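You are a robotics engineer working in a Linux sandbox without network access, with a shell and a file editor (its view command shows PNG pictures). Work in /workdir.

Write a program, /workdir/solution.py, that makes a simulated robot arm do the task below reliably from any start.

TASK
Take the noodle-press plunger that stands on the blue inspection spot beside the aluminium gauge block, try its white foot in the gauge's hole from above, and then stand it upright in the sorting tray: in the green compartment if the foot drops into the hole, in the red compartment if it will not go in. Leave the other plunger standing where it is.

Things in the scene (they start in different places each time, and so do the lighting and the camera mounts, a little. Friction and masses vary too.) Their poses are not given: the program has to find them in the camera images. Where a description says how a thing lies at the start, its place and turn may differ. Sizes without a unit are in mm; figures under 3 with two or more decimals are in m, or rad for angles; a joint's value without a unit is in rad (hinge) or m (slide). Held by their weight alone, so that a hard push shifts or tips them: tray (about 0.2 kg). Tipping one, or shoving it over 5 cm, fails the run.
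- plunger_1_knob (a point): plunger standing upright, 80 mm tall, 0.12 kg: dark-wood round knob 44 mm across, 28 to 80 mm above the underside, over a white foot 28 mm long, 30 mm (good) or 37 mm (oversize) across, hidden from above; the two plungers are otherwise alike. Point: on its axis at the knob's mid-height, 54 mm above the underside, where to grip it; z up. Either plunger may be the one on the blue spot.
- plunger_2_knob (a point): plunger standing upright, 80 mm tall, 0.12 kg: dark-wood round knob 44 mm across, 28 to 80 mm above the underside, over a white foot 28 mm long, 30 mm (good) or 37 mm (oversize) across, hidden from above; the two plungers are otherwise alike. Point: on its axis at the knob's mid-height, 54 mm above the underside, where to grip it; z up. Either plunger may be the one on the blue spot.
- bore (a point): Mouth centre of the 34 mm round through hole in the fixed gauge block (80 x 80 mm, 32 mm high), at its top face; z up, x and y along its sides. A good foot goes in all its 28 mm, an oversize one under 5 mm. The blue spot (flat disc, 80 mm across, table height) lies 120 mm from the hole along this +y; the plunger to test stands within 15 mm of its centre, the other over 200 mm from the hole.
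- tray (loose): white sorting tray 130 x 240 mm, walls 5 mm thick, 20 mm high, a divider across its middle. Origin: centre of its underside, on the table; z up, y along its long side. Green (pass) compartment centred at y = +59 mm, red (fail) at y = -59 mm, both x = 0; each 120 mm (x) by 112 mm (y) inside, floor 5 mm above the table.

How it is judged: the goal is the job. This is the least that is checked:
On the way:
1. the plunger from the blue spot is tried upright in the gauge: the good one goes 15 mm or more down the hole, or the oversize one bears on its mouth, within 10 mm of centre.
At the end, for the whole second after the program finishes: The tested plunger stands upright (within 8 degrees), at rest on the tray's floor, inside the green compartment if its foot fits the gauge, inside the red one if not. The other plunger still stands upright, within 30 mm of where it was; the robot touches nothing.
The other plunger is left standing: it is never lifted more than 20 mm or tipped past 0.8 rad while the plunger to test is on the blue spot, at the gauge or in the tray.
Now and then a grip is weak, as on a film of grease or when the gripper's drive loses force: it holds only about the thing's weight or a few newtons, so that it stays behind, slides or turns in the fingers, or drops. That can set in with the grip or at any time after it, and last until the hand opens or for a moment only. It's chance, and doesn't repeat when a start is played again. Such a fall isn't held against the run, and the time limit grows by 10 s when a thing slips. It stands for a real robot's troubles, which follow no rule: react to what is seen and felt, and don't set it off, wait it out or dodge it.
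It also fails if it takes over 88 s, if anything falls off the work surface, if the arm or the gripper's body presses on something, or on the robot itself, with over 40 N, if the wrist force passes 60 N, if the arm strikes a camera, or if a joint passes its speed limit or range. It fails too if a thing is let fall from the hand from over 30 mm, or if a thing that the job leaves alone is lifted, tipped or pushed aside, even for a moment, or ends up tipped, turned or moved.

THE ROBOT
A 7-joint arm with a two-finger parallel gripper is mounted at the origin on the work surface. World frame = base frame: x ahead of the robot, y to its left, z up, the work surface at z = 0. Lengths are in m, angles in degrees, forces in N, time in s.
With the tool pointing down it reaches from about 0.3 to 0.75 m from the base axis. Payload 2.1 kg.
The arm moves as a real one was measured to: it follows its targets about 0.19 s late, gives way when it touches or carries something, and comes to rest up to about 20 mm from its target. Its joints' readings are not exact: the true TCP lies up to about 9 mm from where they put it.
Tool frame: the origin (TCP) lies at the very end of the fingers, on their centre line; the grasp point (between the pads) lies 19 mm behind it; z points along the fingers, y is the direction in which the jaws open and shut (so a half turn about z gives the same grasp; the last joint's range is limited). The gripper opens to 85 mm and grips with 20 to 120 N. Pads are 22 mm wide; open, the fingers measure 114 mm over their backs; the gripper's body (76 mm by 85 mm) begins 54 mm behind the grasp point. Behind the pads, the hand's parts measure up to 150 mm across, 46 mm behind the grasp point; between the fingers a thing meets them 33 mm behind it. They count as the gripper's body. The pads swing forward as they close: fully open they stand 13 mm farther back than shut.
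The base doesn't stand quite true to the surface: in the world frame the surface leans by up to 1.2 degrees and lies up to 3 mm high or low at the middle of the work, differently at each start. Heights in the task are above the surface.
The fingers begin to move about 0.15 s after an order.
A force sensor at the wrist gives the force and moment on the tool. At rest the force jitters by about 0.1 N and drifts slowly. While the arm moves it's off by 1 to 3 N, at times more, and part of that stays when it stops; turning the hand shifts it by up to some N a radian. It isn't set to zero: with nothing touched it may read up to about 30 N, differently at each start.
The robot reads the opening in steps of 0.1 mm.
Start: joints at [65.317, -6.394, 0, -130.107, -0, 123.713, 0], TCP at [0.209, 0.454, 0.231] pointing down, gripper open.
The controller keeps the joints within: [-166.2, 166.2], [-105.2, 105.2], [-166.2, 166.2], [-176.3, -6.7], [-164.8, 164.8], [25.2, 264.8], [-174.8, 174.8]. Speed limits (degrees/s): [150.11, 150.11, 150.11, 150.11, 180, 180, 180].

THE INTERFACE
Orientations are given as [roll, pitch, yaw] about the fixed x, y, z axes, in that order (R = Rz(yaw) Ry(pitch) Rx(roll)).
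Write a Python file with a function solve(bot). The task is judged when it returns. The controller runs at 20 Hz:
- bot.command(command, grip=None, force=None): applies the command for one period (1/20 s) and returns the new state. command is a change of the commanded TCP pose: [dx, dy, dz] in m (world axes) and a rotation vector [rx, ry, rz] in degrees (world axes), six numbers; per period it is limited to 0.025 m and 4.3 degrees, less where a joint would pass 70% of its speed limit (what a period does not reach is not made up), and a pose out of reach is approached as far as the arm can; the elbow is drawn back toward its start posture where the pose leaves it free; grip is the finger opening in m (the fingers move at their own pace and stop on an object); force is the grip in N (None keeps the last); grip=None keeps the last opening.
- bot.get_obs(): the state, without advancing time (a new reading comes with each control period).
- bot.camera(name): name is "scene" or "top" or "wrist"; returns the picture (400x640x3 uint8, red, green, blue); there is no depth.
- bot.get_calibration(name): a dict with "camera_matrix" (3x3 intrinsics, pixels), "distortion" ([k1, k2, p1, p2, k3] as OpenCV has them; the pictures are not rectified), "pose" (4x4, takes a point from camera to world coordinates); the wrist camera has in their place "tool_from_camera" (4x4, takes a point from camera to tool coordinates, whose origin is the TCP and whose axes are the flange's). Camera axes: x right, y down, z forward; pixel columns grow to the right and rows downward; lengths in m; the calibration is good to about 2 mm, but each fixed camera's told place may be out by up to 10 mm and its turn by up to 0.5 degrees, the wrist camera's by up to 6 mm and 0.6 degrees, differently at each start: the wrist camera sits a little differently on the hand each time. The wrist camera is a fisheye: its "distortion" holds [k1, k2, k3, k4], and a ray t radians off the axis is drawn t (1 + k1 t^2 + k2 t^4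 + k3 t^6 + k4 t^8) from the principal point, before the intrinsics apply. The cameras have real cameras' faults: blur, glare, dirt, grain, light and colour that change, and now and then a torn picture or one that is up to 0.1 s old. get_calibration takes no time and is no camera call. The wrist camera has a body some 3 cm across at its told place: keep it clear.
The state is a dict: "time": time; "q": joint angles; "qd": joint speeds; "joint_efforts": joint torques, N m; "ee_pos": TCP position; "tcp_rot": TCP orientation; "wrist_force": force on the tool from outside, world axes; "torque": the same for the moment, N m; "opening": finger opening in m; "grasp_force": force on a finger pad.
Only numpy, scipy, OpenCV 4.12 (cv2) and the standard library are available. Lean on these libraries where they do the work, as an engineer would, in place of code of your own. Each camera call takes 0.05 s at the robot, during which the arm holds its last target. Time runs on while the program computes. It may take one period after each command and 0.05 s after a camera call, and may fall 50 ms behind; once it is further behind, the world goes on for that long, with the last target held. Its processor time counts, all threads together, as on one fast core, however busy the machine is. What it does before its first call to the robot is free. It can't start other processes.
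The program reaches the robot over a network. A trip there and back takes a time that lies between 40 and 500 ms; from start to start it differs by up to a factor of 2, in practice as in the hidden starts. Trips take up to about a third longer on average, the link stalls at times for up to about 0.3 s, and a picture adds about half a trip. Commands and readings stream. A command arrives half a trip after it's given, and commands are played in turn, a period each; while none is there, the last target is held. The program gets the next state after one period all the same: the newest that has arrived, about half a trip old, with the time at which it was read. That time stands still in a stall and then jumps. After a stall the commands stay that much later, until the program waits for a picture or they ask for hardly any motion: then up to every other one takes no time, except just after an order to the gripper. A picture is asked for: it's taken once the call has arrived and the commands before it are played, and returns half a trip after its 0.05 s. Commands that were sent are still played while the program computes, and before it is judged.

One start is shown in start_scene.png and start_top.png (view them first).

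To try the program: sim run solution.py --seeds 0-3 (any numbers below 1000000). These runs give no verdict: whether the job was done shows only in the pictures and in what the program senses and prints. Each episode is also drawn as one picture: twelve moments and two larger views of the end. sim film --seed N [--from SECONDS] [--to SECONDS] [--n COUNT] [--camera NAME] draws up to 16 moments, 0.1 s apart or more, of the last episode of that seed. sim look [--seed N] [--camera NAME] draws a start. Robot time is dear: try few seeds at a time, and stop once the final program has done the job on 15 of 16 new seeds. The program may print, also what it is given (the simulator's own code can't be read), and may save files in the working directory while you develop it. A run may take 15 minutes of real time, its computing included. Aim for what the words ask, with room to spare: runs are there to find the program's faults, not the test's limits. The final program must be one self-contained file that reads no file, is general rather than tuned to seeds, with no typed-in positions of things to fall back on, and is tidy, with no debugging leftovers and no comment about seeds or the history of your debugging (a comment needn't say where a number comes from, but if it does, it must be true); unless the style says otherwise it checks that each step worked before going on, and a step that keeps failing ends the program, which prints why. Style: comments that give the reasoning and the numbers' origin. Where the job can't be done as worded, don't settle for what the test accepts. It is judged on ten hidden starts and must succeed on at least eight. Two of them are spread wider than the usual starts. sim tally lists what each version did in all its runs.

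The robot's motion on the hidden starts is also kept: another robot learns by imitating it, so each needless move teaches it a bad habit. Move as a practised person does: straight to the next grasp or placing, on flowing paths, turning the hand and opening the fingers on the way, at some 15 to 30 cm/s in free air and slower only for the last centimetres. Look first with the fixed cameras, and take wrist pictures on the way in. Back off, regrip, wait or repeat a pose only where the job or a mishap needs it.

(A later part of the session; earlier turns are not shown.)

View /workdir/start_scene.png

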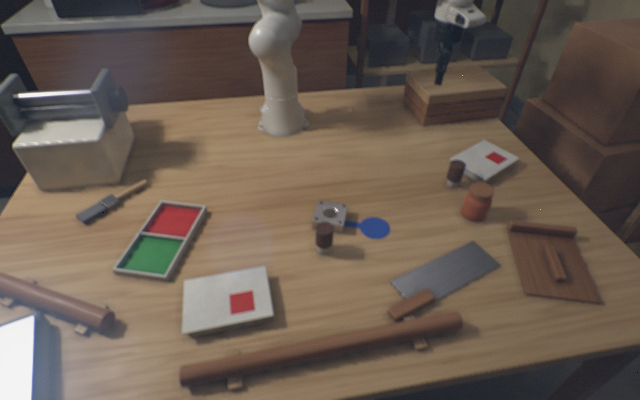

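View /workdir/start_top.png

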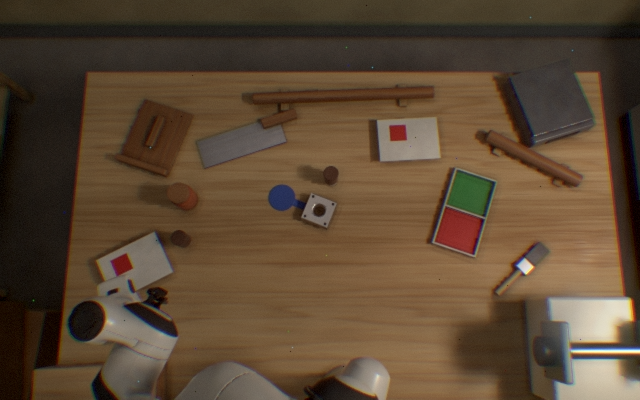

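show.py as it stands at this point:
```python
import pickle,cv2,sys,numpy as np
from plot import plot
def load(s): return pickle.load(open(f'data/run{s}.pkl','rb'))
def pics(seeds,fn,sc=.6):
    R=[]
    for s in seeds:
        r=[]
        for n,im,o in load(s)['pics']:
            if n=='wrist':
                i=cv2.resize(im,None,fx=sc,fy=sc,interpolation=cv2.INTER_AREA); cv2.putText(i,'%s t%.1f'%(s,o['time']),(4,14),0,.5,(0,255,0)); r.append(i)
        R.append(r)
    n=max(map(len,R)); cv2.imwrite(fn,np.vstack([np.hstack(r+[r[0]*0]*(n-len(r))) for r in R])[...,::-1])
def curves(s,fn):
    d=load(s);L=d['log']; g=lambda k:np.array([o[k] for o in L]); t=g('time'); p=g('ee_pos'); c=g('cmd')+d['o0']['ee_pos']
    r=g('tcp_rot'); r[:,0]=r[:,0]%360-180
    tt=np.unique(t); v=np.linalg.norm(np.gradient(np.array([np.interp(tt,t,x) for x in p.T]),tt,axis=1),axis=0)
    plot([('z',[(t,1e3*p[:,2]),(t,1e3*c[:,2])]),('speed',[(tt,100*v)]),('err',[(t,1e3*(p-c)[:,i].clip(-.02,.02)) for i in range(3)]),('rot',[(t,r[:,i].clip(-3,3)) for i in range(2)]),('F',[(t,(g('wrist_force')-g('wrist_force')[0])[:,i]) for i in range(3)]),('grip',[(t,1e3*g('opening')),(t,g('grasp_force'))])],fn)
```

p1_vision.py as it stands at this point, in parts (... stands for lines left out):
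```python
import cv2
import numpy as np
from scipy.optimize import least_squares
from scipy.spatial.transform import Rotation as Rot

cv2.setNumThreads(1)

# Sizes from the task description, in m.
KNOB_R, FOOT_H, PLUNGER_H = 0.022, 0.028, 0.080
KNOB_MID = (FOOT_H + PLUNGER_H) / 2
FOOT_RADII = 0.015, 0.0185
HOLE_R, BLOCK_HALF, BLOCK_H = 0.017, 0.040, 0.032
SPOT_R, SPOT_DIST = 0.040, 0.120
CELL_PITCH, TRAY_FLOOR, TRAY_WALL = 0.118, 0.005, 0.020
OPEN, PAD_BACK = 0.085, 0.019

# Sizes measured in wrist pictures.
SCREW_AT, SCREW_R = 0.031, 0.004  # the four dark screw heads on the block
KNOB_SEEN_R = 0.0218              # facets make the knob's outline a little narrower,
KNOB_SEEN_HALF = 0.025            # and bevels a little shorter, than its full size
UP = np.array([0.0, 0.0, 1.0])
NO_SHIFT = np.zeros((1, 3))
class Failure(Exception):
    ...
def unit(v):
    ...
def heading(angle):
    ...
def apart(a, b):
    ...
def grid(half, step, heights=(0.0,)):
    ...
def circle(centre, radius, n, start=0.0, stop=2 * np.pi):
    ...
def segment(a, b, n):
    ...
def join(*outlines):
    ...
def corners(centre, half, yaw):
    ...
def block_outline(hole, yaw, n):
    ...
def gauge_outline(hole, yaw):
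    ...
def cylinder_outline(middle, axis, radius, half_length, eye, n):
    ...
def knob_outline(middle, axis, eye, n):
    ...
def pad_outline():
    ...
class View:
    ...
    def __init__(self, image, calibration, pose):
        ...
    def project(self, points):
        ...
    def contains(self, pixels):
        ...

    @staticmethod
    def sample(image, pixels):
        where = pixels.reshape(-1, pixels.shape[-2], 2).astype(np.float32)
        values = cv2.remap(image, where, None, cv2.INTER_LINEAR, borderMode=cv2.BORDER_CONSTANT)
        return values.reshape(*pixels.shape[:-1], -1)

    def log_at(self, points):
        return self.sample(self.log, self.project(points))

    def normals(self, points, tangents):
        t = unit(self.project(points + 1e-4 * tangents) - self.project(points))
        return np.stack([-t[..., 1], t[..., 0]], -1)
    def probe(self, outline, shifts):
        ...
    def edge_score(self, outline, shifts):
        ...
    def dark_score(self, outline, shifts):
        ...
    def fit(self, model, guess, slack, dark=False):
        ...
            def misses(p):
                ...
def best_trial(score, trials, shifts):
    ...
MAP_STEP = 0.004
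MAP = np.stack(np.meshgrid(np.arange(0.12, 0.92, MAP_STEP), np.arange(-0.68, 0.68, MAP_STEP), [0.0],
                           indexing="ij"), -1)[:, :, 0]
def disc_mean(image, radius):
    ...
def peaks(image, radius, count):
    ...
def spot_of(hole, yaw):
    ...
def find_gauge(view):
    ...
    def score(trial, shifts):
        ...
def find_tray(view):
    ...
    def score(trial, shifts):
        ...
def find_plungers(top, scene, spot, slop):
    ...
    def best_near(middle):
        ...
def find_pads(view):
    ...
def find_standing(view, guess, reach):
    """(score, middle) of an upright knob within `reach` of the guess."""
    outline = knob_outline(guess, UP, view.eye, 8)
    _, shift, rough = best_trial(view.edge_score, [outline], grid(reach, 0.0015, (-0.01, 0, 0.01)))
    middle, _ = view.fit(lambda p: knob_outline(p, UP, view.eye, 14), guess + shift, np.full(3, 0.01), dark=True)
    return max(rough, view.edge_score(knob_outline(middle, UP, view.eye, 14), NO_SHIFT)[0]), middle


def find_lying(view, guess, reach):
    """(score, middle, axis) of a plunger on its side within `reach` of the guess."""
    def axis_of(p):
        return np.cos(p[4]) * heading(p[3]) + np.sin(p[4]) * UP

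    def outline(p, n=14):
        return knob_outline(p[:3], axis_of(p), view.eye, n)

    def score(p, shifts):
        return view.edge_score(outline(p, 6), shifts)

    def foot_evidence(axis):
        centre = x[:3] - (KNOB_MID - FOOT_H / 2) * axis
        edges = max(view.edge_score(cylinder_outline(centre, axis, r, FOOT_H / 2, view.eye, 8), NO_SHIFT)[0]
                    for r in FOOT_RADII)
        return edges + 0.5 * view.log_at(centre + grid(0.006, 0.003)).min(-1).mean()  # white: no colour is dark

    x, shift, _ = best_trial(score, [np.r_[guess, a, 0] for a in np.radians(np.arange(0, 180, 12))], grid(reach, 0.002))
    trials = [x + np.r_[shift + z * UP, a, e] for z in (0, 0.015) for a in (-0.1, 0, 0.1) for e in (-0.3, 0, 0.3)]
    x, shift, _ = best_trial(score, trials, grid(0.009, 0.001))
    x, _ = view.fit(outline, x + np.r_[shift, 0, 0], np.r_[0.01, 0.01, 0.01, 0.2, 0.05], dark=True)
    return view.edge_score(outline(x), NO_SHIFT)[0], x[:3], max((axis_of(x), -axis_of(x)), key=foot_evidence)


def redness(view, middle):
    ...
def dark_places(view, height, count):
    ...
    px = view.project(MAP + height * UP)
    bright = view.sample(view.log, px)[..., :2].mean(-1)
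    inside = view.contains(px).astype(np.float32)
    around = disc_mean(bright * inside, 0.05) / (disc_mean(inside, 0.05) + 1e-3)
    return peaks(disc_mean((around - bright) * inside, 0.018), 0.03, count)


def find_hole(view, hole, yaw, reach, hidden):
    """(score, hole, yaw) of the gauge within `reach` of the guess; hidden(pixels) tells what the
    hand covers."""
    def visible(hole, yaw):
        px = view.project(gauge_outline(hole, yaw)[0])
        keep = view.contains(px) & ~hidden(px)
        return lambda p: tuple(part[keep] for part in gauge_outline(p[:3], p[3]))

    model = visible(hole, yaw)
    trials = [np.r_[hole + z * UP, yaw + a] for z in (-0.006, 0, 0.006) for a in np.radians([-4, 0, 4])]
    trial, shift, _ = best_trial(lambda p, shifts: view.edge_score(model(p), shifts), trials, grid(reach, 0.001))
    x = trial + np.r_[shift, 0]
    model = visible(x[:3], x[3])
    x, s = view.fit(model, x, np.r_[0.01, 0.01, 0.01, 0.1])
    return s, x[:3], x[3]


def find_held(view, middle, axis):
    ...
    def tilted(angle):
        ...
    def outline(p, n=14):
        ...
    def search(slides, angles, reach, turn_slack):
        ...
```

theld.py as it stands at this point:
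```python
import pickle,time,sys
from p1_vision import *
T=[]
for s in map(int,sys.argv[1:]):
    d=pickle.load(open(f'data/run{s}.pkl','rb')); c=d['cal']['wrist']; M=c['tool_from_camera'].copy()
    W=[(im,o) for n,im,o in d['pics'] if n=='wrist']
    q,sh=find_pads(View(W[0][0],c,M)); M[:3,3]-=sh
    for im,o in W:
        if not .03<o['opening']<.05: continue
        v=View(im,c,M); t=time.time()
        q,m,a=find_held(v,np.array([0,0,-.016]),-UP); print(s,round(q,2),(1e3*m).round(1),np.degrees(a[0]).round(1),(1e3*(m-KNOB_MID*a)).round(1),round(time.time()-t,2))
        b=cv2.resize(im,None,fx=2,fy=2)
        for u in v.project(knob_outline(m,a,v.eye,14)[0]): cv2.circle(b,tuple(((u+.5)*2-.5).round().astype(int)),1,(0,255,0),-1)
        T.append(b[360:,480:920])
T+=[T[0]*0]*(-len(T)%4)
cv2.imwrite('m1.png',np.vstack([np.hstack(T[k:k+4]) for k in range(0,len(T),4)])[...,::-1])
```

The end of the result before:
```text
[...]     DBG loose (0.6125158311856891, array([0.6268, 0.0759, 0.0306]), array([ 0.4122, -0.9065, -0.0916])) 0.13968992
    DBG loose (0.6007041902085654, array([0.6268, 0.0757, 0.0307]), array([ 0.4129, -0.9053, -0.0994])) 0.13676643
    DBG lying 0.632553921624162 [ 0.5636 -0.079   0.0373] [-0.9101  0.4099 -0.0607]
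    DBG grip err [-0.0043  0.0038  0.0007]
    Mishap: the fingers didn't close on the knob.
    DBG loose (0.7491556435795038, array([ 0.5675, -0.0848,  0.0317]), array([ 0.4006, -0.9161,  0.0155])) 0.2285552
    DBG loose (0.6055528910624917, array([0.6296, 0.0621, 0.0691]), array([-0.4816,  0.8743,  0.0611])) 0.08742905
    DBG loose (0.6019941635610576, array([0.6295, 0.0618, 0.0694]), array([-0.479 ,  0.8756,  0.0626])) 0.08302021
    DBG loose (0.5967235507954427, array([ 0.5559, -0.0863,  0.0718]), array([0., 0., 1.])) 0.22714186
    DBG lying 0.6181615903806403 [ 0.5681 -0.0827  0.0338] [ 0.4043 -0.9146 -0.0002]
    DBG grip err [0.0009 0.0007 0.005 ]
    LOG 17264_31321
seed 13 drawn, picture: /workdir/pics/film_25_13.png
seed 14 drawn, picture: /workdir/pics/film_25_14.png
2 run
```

```bash
cd /workdir; python3 -c "
from show import *
R=[]
for s,ks in ((11,(1,2,3)),(12,(1,2,3)),(13,(3,4,5)),(14,(3,4,6))):
    W=[im for n,im,o in load(s)['pics'] if n=='wrist']
    R.append(np.hstack([W[k] for k in ks]))
cv2.imwrite('m1.png',np.vstack(R)[...,::-1])"; sim film --seed 14 --from 30 --to 43 --n 12
```

View /workdir/m1.png

View /workdir/pics/film_25_14.png

View /workdir/pics/film_23_11.png

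```text
picture: /workdir/pics/part_0_14.png
```

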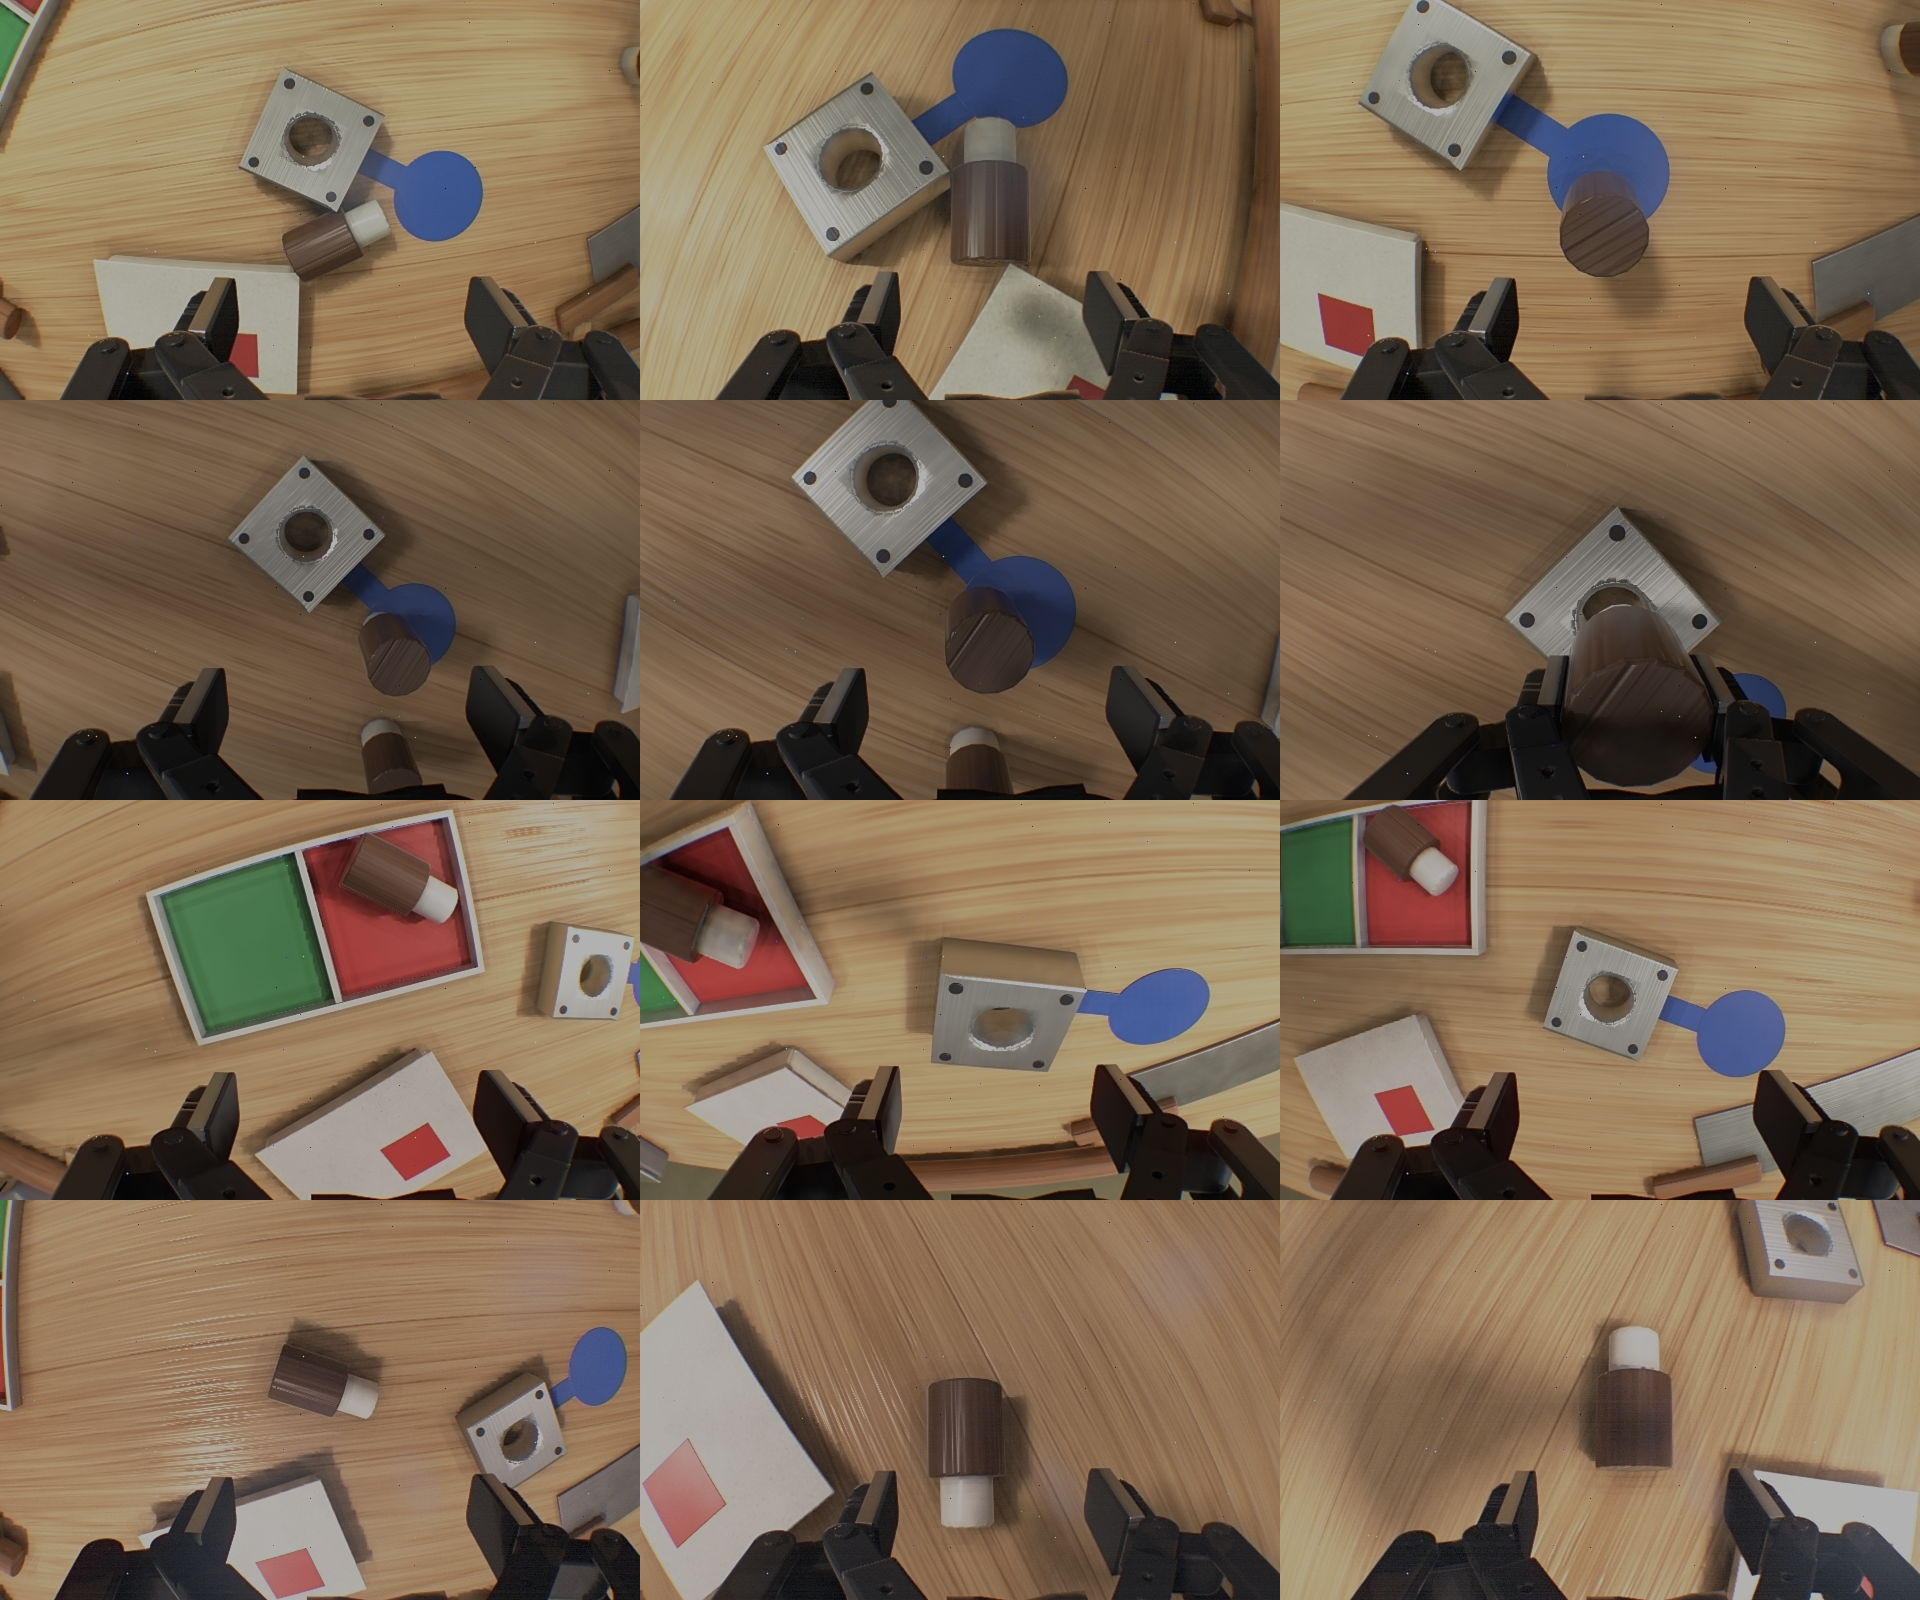

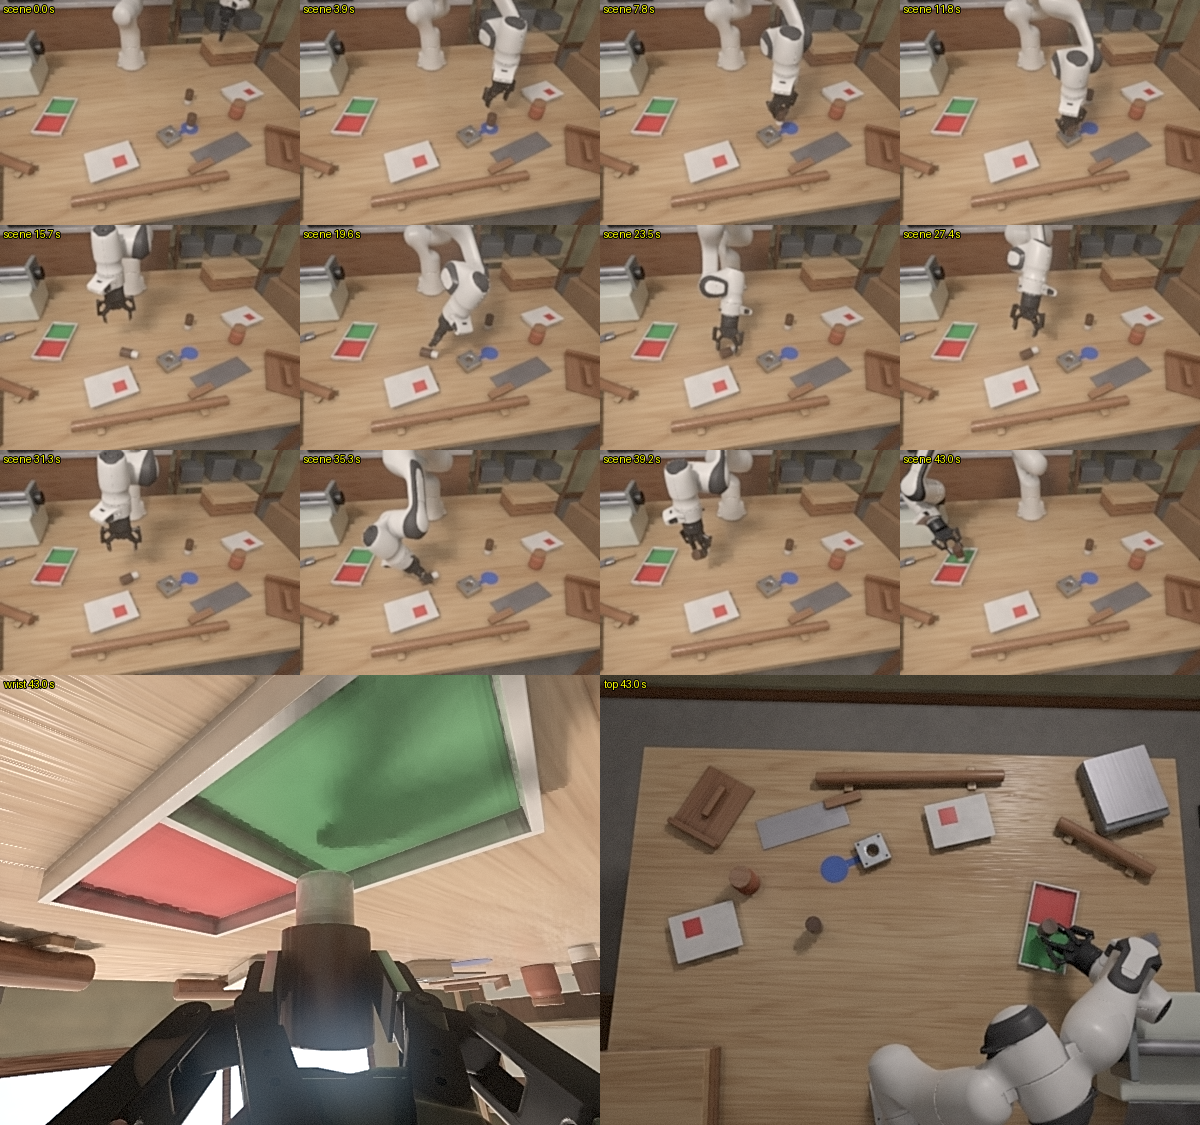

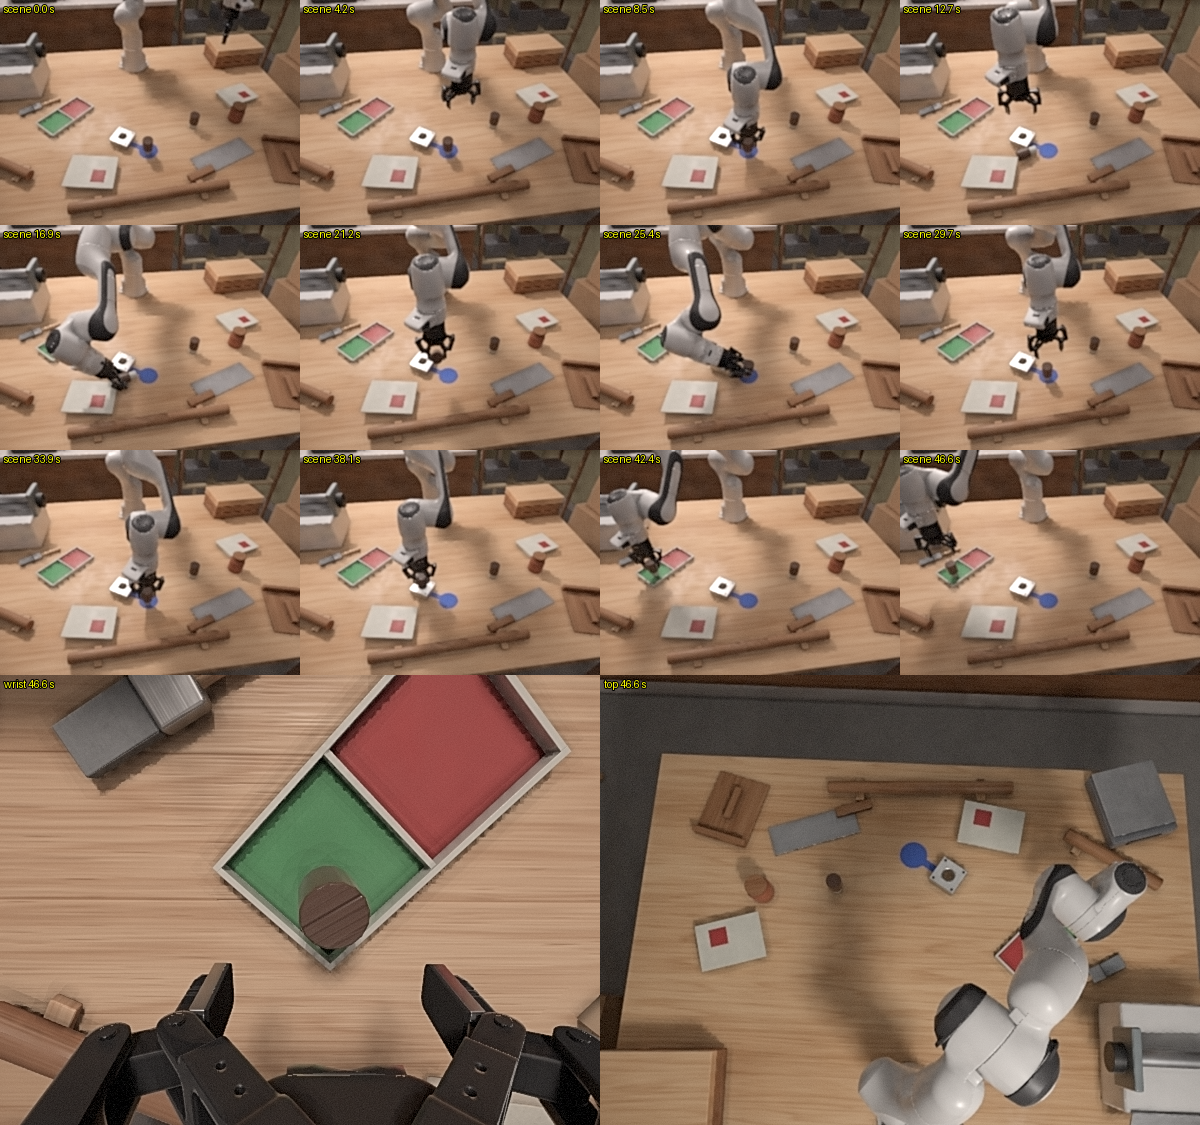

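```bash
cd /workdir; python3 - <<'E'
def rep(a,b):
    global s
    assert a in s,a
    s=s.replace(a,b)
def between(a,b,new):
    global s
    i=s.index(a);j=s.index(b,i); s=s[:i]+new+s[j:]
s=open('p1_vision.py').read()
between("def find_lying","def find_hole","")
rep("FOOT_RADII = 0.015, 0.0185\n","FOOT_R = 0.0167  # halfway between the good and the oversize foot\n")
s+='''

def wood_colour(view, middle):
    """The knob's log colour, relative to the picture's, so that exposure and tint drop out."""
    return np.median(view.log_at(middle + grid(0.015, 0.003)), 0) - view.median()


class Search:
    """Looks for a plunger in any attitude in one wrist picture. With so much freedom edges alone
    fit the gauge or the table's grain, so the knob's colour and the white foot count as well."""

    def __init__(self, view, wood):
        self.view = view
        d = cv2.GaussianBlur(view.log, (0, 0), 1.5) - (view.median() + wood).astype(np.float32)
        red, green, blue = cv2.split(d)
        self.wood = np.exp(-((red - green) / 0.16) ** 2 - ((green - blue) / 0.16) ** 2
                           - (np.maximum(green - 0.1, 0) / 0.35) ** 2)
        self.white = np.tanh(np.maximum(d.min(-1), 0) / 0.6)

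    def places(self, height, count):
        """The likeliest places on the map, for a knob at this height."""
        wood = self.view.sample(self.wood, self.view.project(MAP + height * UP))[..., 0]
        return peaks(disc_mean(wood, 0.02), 0.03, count)

    def knob_score(self, middle, axis, shifts=NO_SHIFT):
        view = self.view
        outline = knob_outline(middle, axis, view.eye, 6)
        px, n = view.project(outline[0] + shifts[:, None]), view.normals(*outline)
        rim = view.sample(self.wood, px - 5 * n) - view.sample(self.wood, px + 5 * n)
        return (view.edge_score(outline, shifts) + rim[..., 0].mean(1)) / 2

    def standing(self, guess, reach):
        """(score, middle, axis) of the best upright knob within `reach` of the guess."""
        trials = [guess + z * UP for z in (-0.006, 0.006)]
        middle, shift, score = best_trial(lambda p, s: self.knob_score(p, UP, s), trials, grid(reach, 0.002))
        return score, middle + shift, UP

    def lying(self, guess, reach):
        """(score, middle, axis) of the best plunger on its side within `reach` of the guess."""
        view = self.view

        def axis_of(p):
            return np.cos(p[4]) * heading(p[3]) + np.sin(p[4]) * UP

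        def score(p, shifts):
            foot = p[:3] - np.linspace(0.034, 0.05, 3)[:, None, None] * axis_of(p) \\
                + np.linspace(-0.01, 0.01, 3)[:, None] * heading(p[3] + np.pi / 2)
            white = view.sample(self.white, view.project(foot.reshape(-1, 3) + shifts[:, None]))[..., 0].mean(1)
            return self.knob_score(p[:3], axis_of(p), shifts) + 0.3 * (white - 1)

        trials = [np.r_[guess, a, 0] for a in np.radians(np.arange(0, 360, 15))]
        x, shift, _ = best_trial(score, trials, grid(reach, 0.003))
        # The second and third elevations are those of a plunger propped on a wall.
        trials = [x + np.r_[shift + z * UP, a, e] for z in (-0.005, 0.005) for a in (-0.12, 0, 0.12) for e in (0, -0.3, 0.3)]
        x, shift, s = best_trial(lambda p, s: score(p, s) - 0.1 * abs(p[4]), trials, grid(0.006, 0.001))
        x, _ = view.fit(lambda p: knob_outline(p[:3], axis_of(p), view.eye, 14), x + np.r_[shift, 0, 0],
                        np.r_[0.005, 0.005, 0.002, 0.1, 0.005], dark=True)
        return s, x[:3], axis_of(x)
'''
rep("    def log_at(",'''    def median(self):
        return np.median(self.log[::8, ::8], (0, 1))

    def log_at(''')
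open('p1_vision.py','w').write(s)
E
cat > tloose.py <<'E'
import pickle,time,sys
from p1_vision import *
TT=[]
for s in map(int,sys.argv[1:]):
    d=pickle.load(open(f'data/run{s}.pkl','rb')); c=d['cal']['wrist']; M=c['tool_from_camera'].copy()
    W=[(im,o) for n,im,o in d['pics'] if n=='wrist' and o['opening']>.06]
    q,sh=find_pads(View(W[0][0],c,M)); M[:3,3]-=sh
    for k,(im,o) in enumerate(W[:6]):
        T=np.eye(4);R=Rot.from_euler('xyz',o['tcp_rot'],degrees=True);T[:3,:3]=R.as_matrix();T[:3,3]=o['ee_pos']
        v=View(im,c,T@M)
        if k==0: _,m=find_standing(v,o['ee_pos']-.07*UP,.036); wood=wood_colour(v,m); tb=m[2]-.052; print(s,wood,tb); continue
        t=time.time(); S=Search(v,wood); F=[]
        for p in S.places(tb+.03,5):
            F+=[S.standing(p+(tb+.057)*UP,.03),S.lying(p+(tb+.025)*UP,.021)]
        F.sort(key=lambda f:-f[0]); print(s,k,'%.2f'%(time.time()-t),[('%.2f'%f[0],(1e3*f[1]).round().tolist(),'U' if f[2] is UP else f[2].round(2).tolist()) for f in F[:3]])
        b=im.copy()
        for f,col in zip(F[:2][::-1],((255,0,255),(0,255,0))):
            for u in v.project(np.r_[knob_outline(f[1],f[2],v.eye,10)[0],[f[1]-.042*f[2]]]): cv2.circle(b,tuple(u.round().astype(int)),1,col,-1)
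        TT.append(cv2.resize(np.hstack([b,np.dstack([(255*S.wood).astype(np.uint8)]*3)]),None,fx=.5,fy=.5,interpolation=cv2.INTER_AREA))
TT+=[TT[0]*0]*(-len(TT)%3)
cv2.imwrite('m1.png',np.vstack([np.hstack(TT[k:k+3]) for k in range(0,len(TT),3)])[...,::-1])
E
python3 tloose.py 11 12 13 14 3 6 9
```

View /workdir/m1.png

```text
11 [-0.61498785 -0.6642885  -0.5269084 ] 0.00031711724433827054
11 1 0.77 [('0.55', [679.0, -100.0, 18.0], [0.34, -0.94, -0.0]), ('0.40', [772.0, -322.0, 51.0], 'U'), ('0.31', [750.0, -215.0, 19.0], [0.64, 0.77, 0.0])]
11 2 0.88 [('0.39', [677.0, -95.0, 23.0], [-0.35, 0.93, -0.08]), ('0.34', [680.0, -100.0, 51.0], 'U'), ('0.24', [610.0, -226.0, 31.0], [0.97, -0.25, 0.0])]
11 3 0.92 [('0.61', [672.0, -2.0, 51.0], 'U'), ('0.37', [695.0, 3.0, 23.0], [0.31, -0.95, 0.0]), ('0.28', [794.0, -152.0, 63.0], 'U')]
11 4 0.99 [('0.61', [466.0, -402.0, 51.0], 'U'), ('0.31', [560.0, -500.0, 51.0], 'U'), ('0.30', [486.0, -398.0, 21.0], [-0.55, 0.78, -0.3])]
12 [-0.5340271  -0.51621723 -0.37918663] -0.0009869102665813687
12 1 0.98 [('0.72', [468.0, 220.0, 50.0], 'U'), ('0.39', [568.0, 268.0, 50.0], 'U'), ('0.38', [475.0, 228.0, 29.0], [-0.75, -0.66, 0.0])]
12 2 0.96 [('0.68', [468.0, 222.0, 50.0], 'U'), ('0.32', [482.0, 398.0, 62.0], 'U'), ('0.29', [475.0, 228.0, 29.0], [-0.89, -0.45, 0.0])]
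12 3 0.95 [('0.65', [590.0, -310.0, 62.0], 'U'), ('0.41', [607.0, -286.0, 24.0], [-0.99, 0.13, 0.0]), ('0.29', [804.0, -434.0, 50.0], 'U')]
13 [-0.736104   -0.86776066 -0.7551894 ] 0.0035246024188812716
13 1 0.96 [('0.67', [483.0, -94.0, 33.0], [-0.62, -0.79, 0.0]), ('0.50', [478.0, -98.0, 67.0], 'U'), ('0.41', [712.0, -22.0, 34.0], [-0.21, 0.98, -0.0])]
13 2 0.90 [('0.28', [487.0, -89.0, 26.0], [-0.61, -0.79, -0.0]), ('0.27', [710.0, -48.0, 23.0], [0.49, 0.87, -0.0]), ('0.27', [742.0, -152.0, 55.0], 'U')]
13 3 0.96 [('0.60', [488.0, -96.0, 26.0], [-0.62, -0.78, -0.0]), ('0.44', [780.0, -134.0, 67.0], 'U'), ('0.39', [734.0, -28.0, 23.0], [0.48, 0.88, -0.0])]
13 4 0.97 [('0.31', [463.0, 218.0, 23.0], [0.91, 0.42, -0.0]), ('0.23', [742.0, 118.0, 24.0], [-0.57, 0.82, 0.0]), ('0.21', [716.0, 114.0, 55.0], 'U')]
13 5 0.95 [('0.47', [486.0, -96.0, 24.0], [-0.65, -0.76, -0.0]), ('0.44', [796.0, -108.0, 55.0], 'U'), ('0.40', [736.0, -1.0, 23.0], [-0.42, -0.91, 0.0])]
14 [-0.48926973 -0.46838474 -0.34643793] 0.0023594289554664596
14 1 0.84 [('0.43', [559.0, -83.0, 34.0], [-0.41, -0.91, 0.0]), ('0.34', [542.0, -78.0, 65.0], 'U'), ('0.30', [682.0, 58.0, 53.0], 'U')]
14 2 0.82 [('0.52', [565.0, -86.0, 23.0], [-0.41, -0.91, -0.03]), ('0.35', [566.0, -80.0, 53.0], 'U'), ('0.24', [642.0, -80.0, 65.0], 'U')]
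14 3 0.96 [('0.49', [567.0, -85.0, 32.0], [0.4, -0.92, 0.0]), ('0.47', [556.0, -86.0, 65.0], 'U'), ('0.35', [692.0, 26.0, 53.0], 'U')]
14 4 1.08 [('0.41', [568.0, -83.0, 33.0], [-0.41, 0.91, -0.0]), ('0.39', [564.0, -88.0, 53.0], 'U'), ('0.26', [610.0, 50.0, 53.0], 'U')]
3 [-0.56647396 -0.56178856 -0.42791748] -0.003184888414473029
3 1 1.00 [('0.59', [466.0, -290.0, 48.0], 'U'), ('0.39', [536.0, -92.0, 26.0], [0.92, 0.4, 0.0]), ('0.30', [482.0, -282.0, 27.0], [-0.89, -0.46, -0.0])]
6 [-0.58372545 -0.61822605 -0.4835186 ] 0.0033937013973986546
6 1 0.98 [('0.56', [500.0, -408.0, 54.0], 'U'), ('0.29', [632.0, -622.0, 54.0], 'U'), ('0.27', [580.0, -514.0, 66.0], 'U')]
9 [-0.5622988 -0.5769038 -0.4227867] -0.00011441109874020527
9 1 0.99 [('0.71', [470.0, -322.0, 63.0], 'U'), ('0.25', [487.0, -312.0, 20.0], [-0.77, -0.64, -0.0]), ('0.21', [710.0, -604.0, 51.0], 'U')]
```

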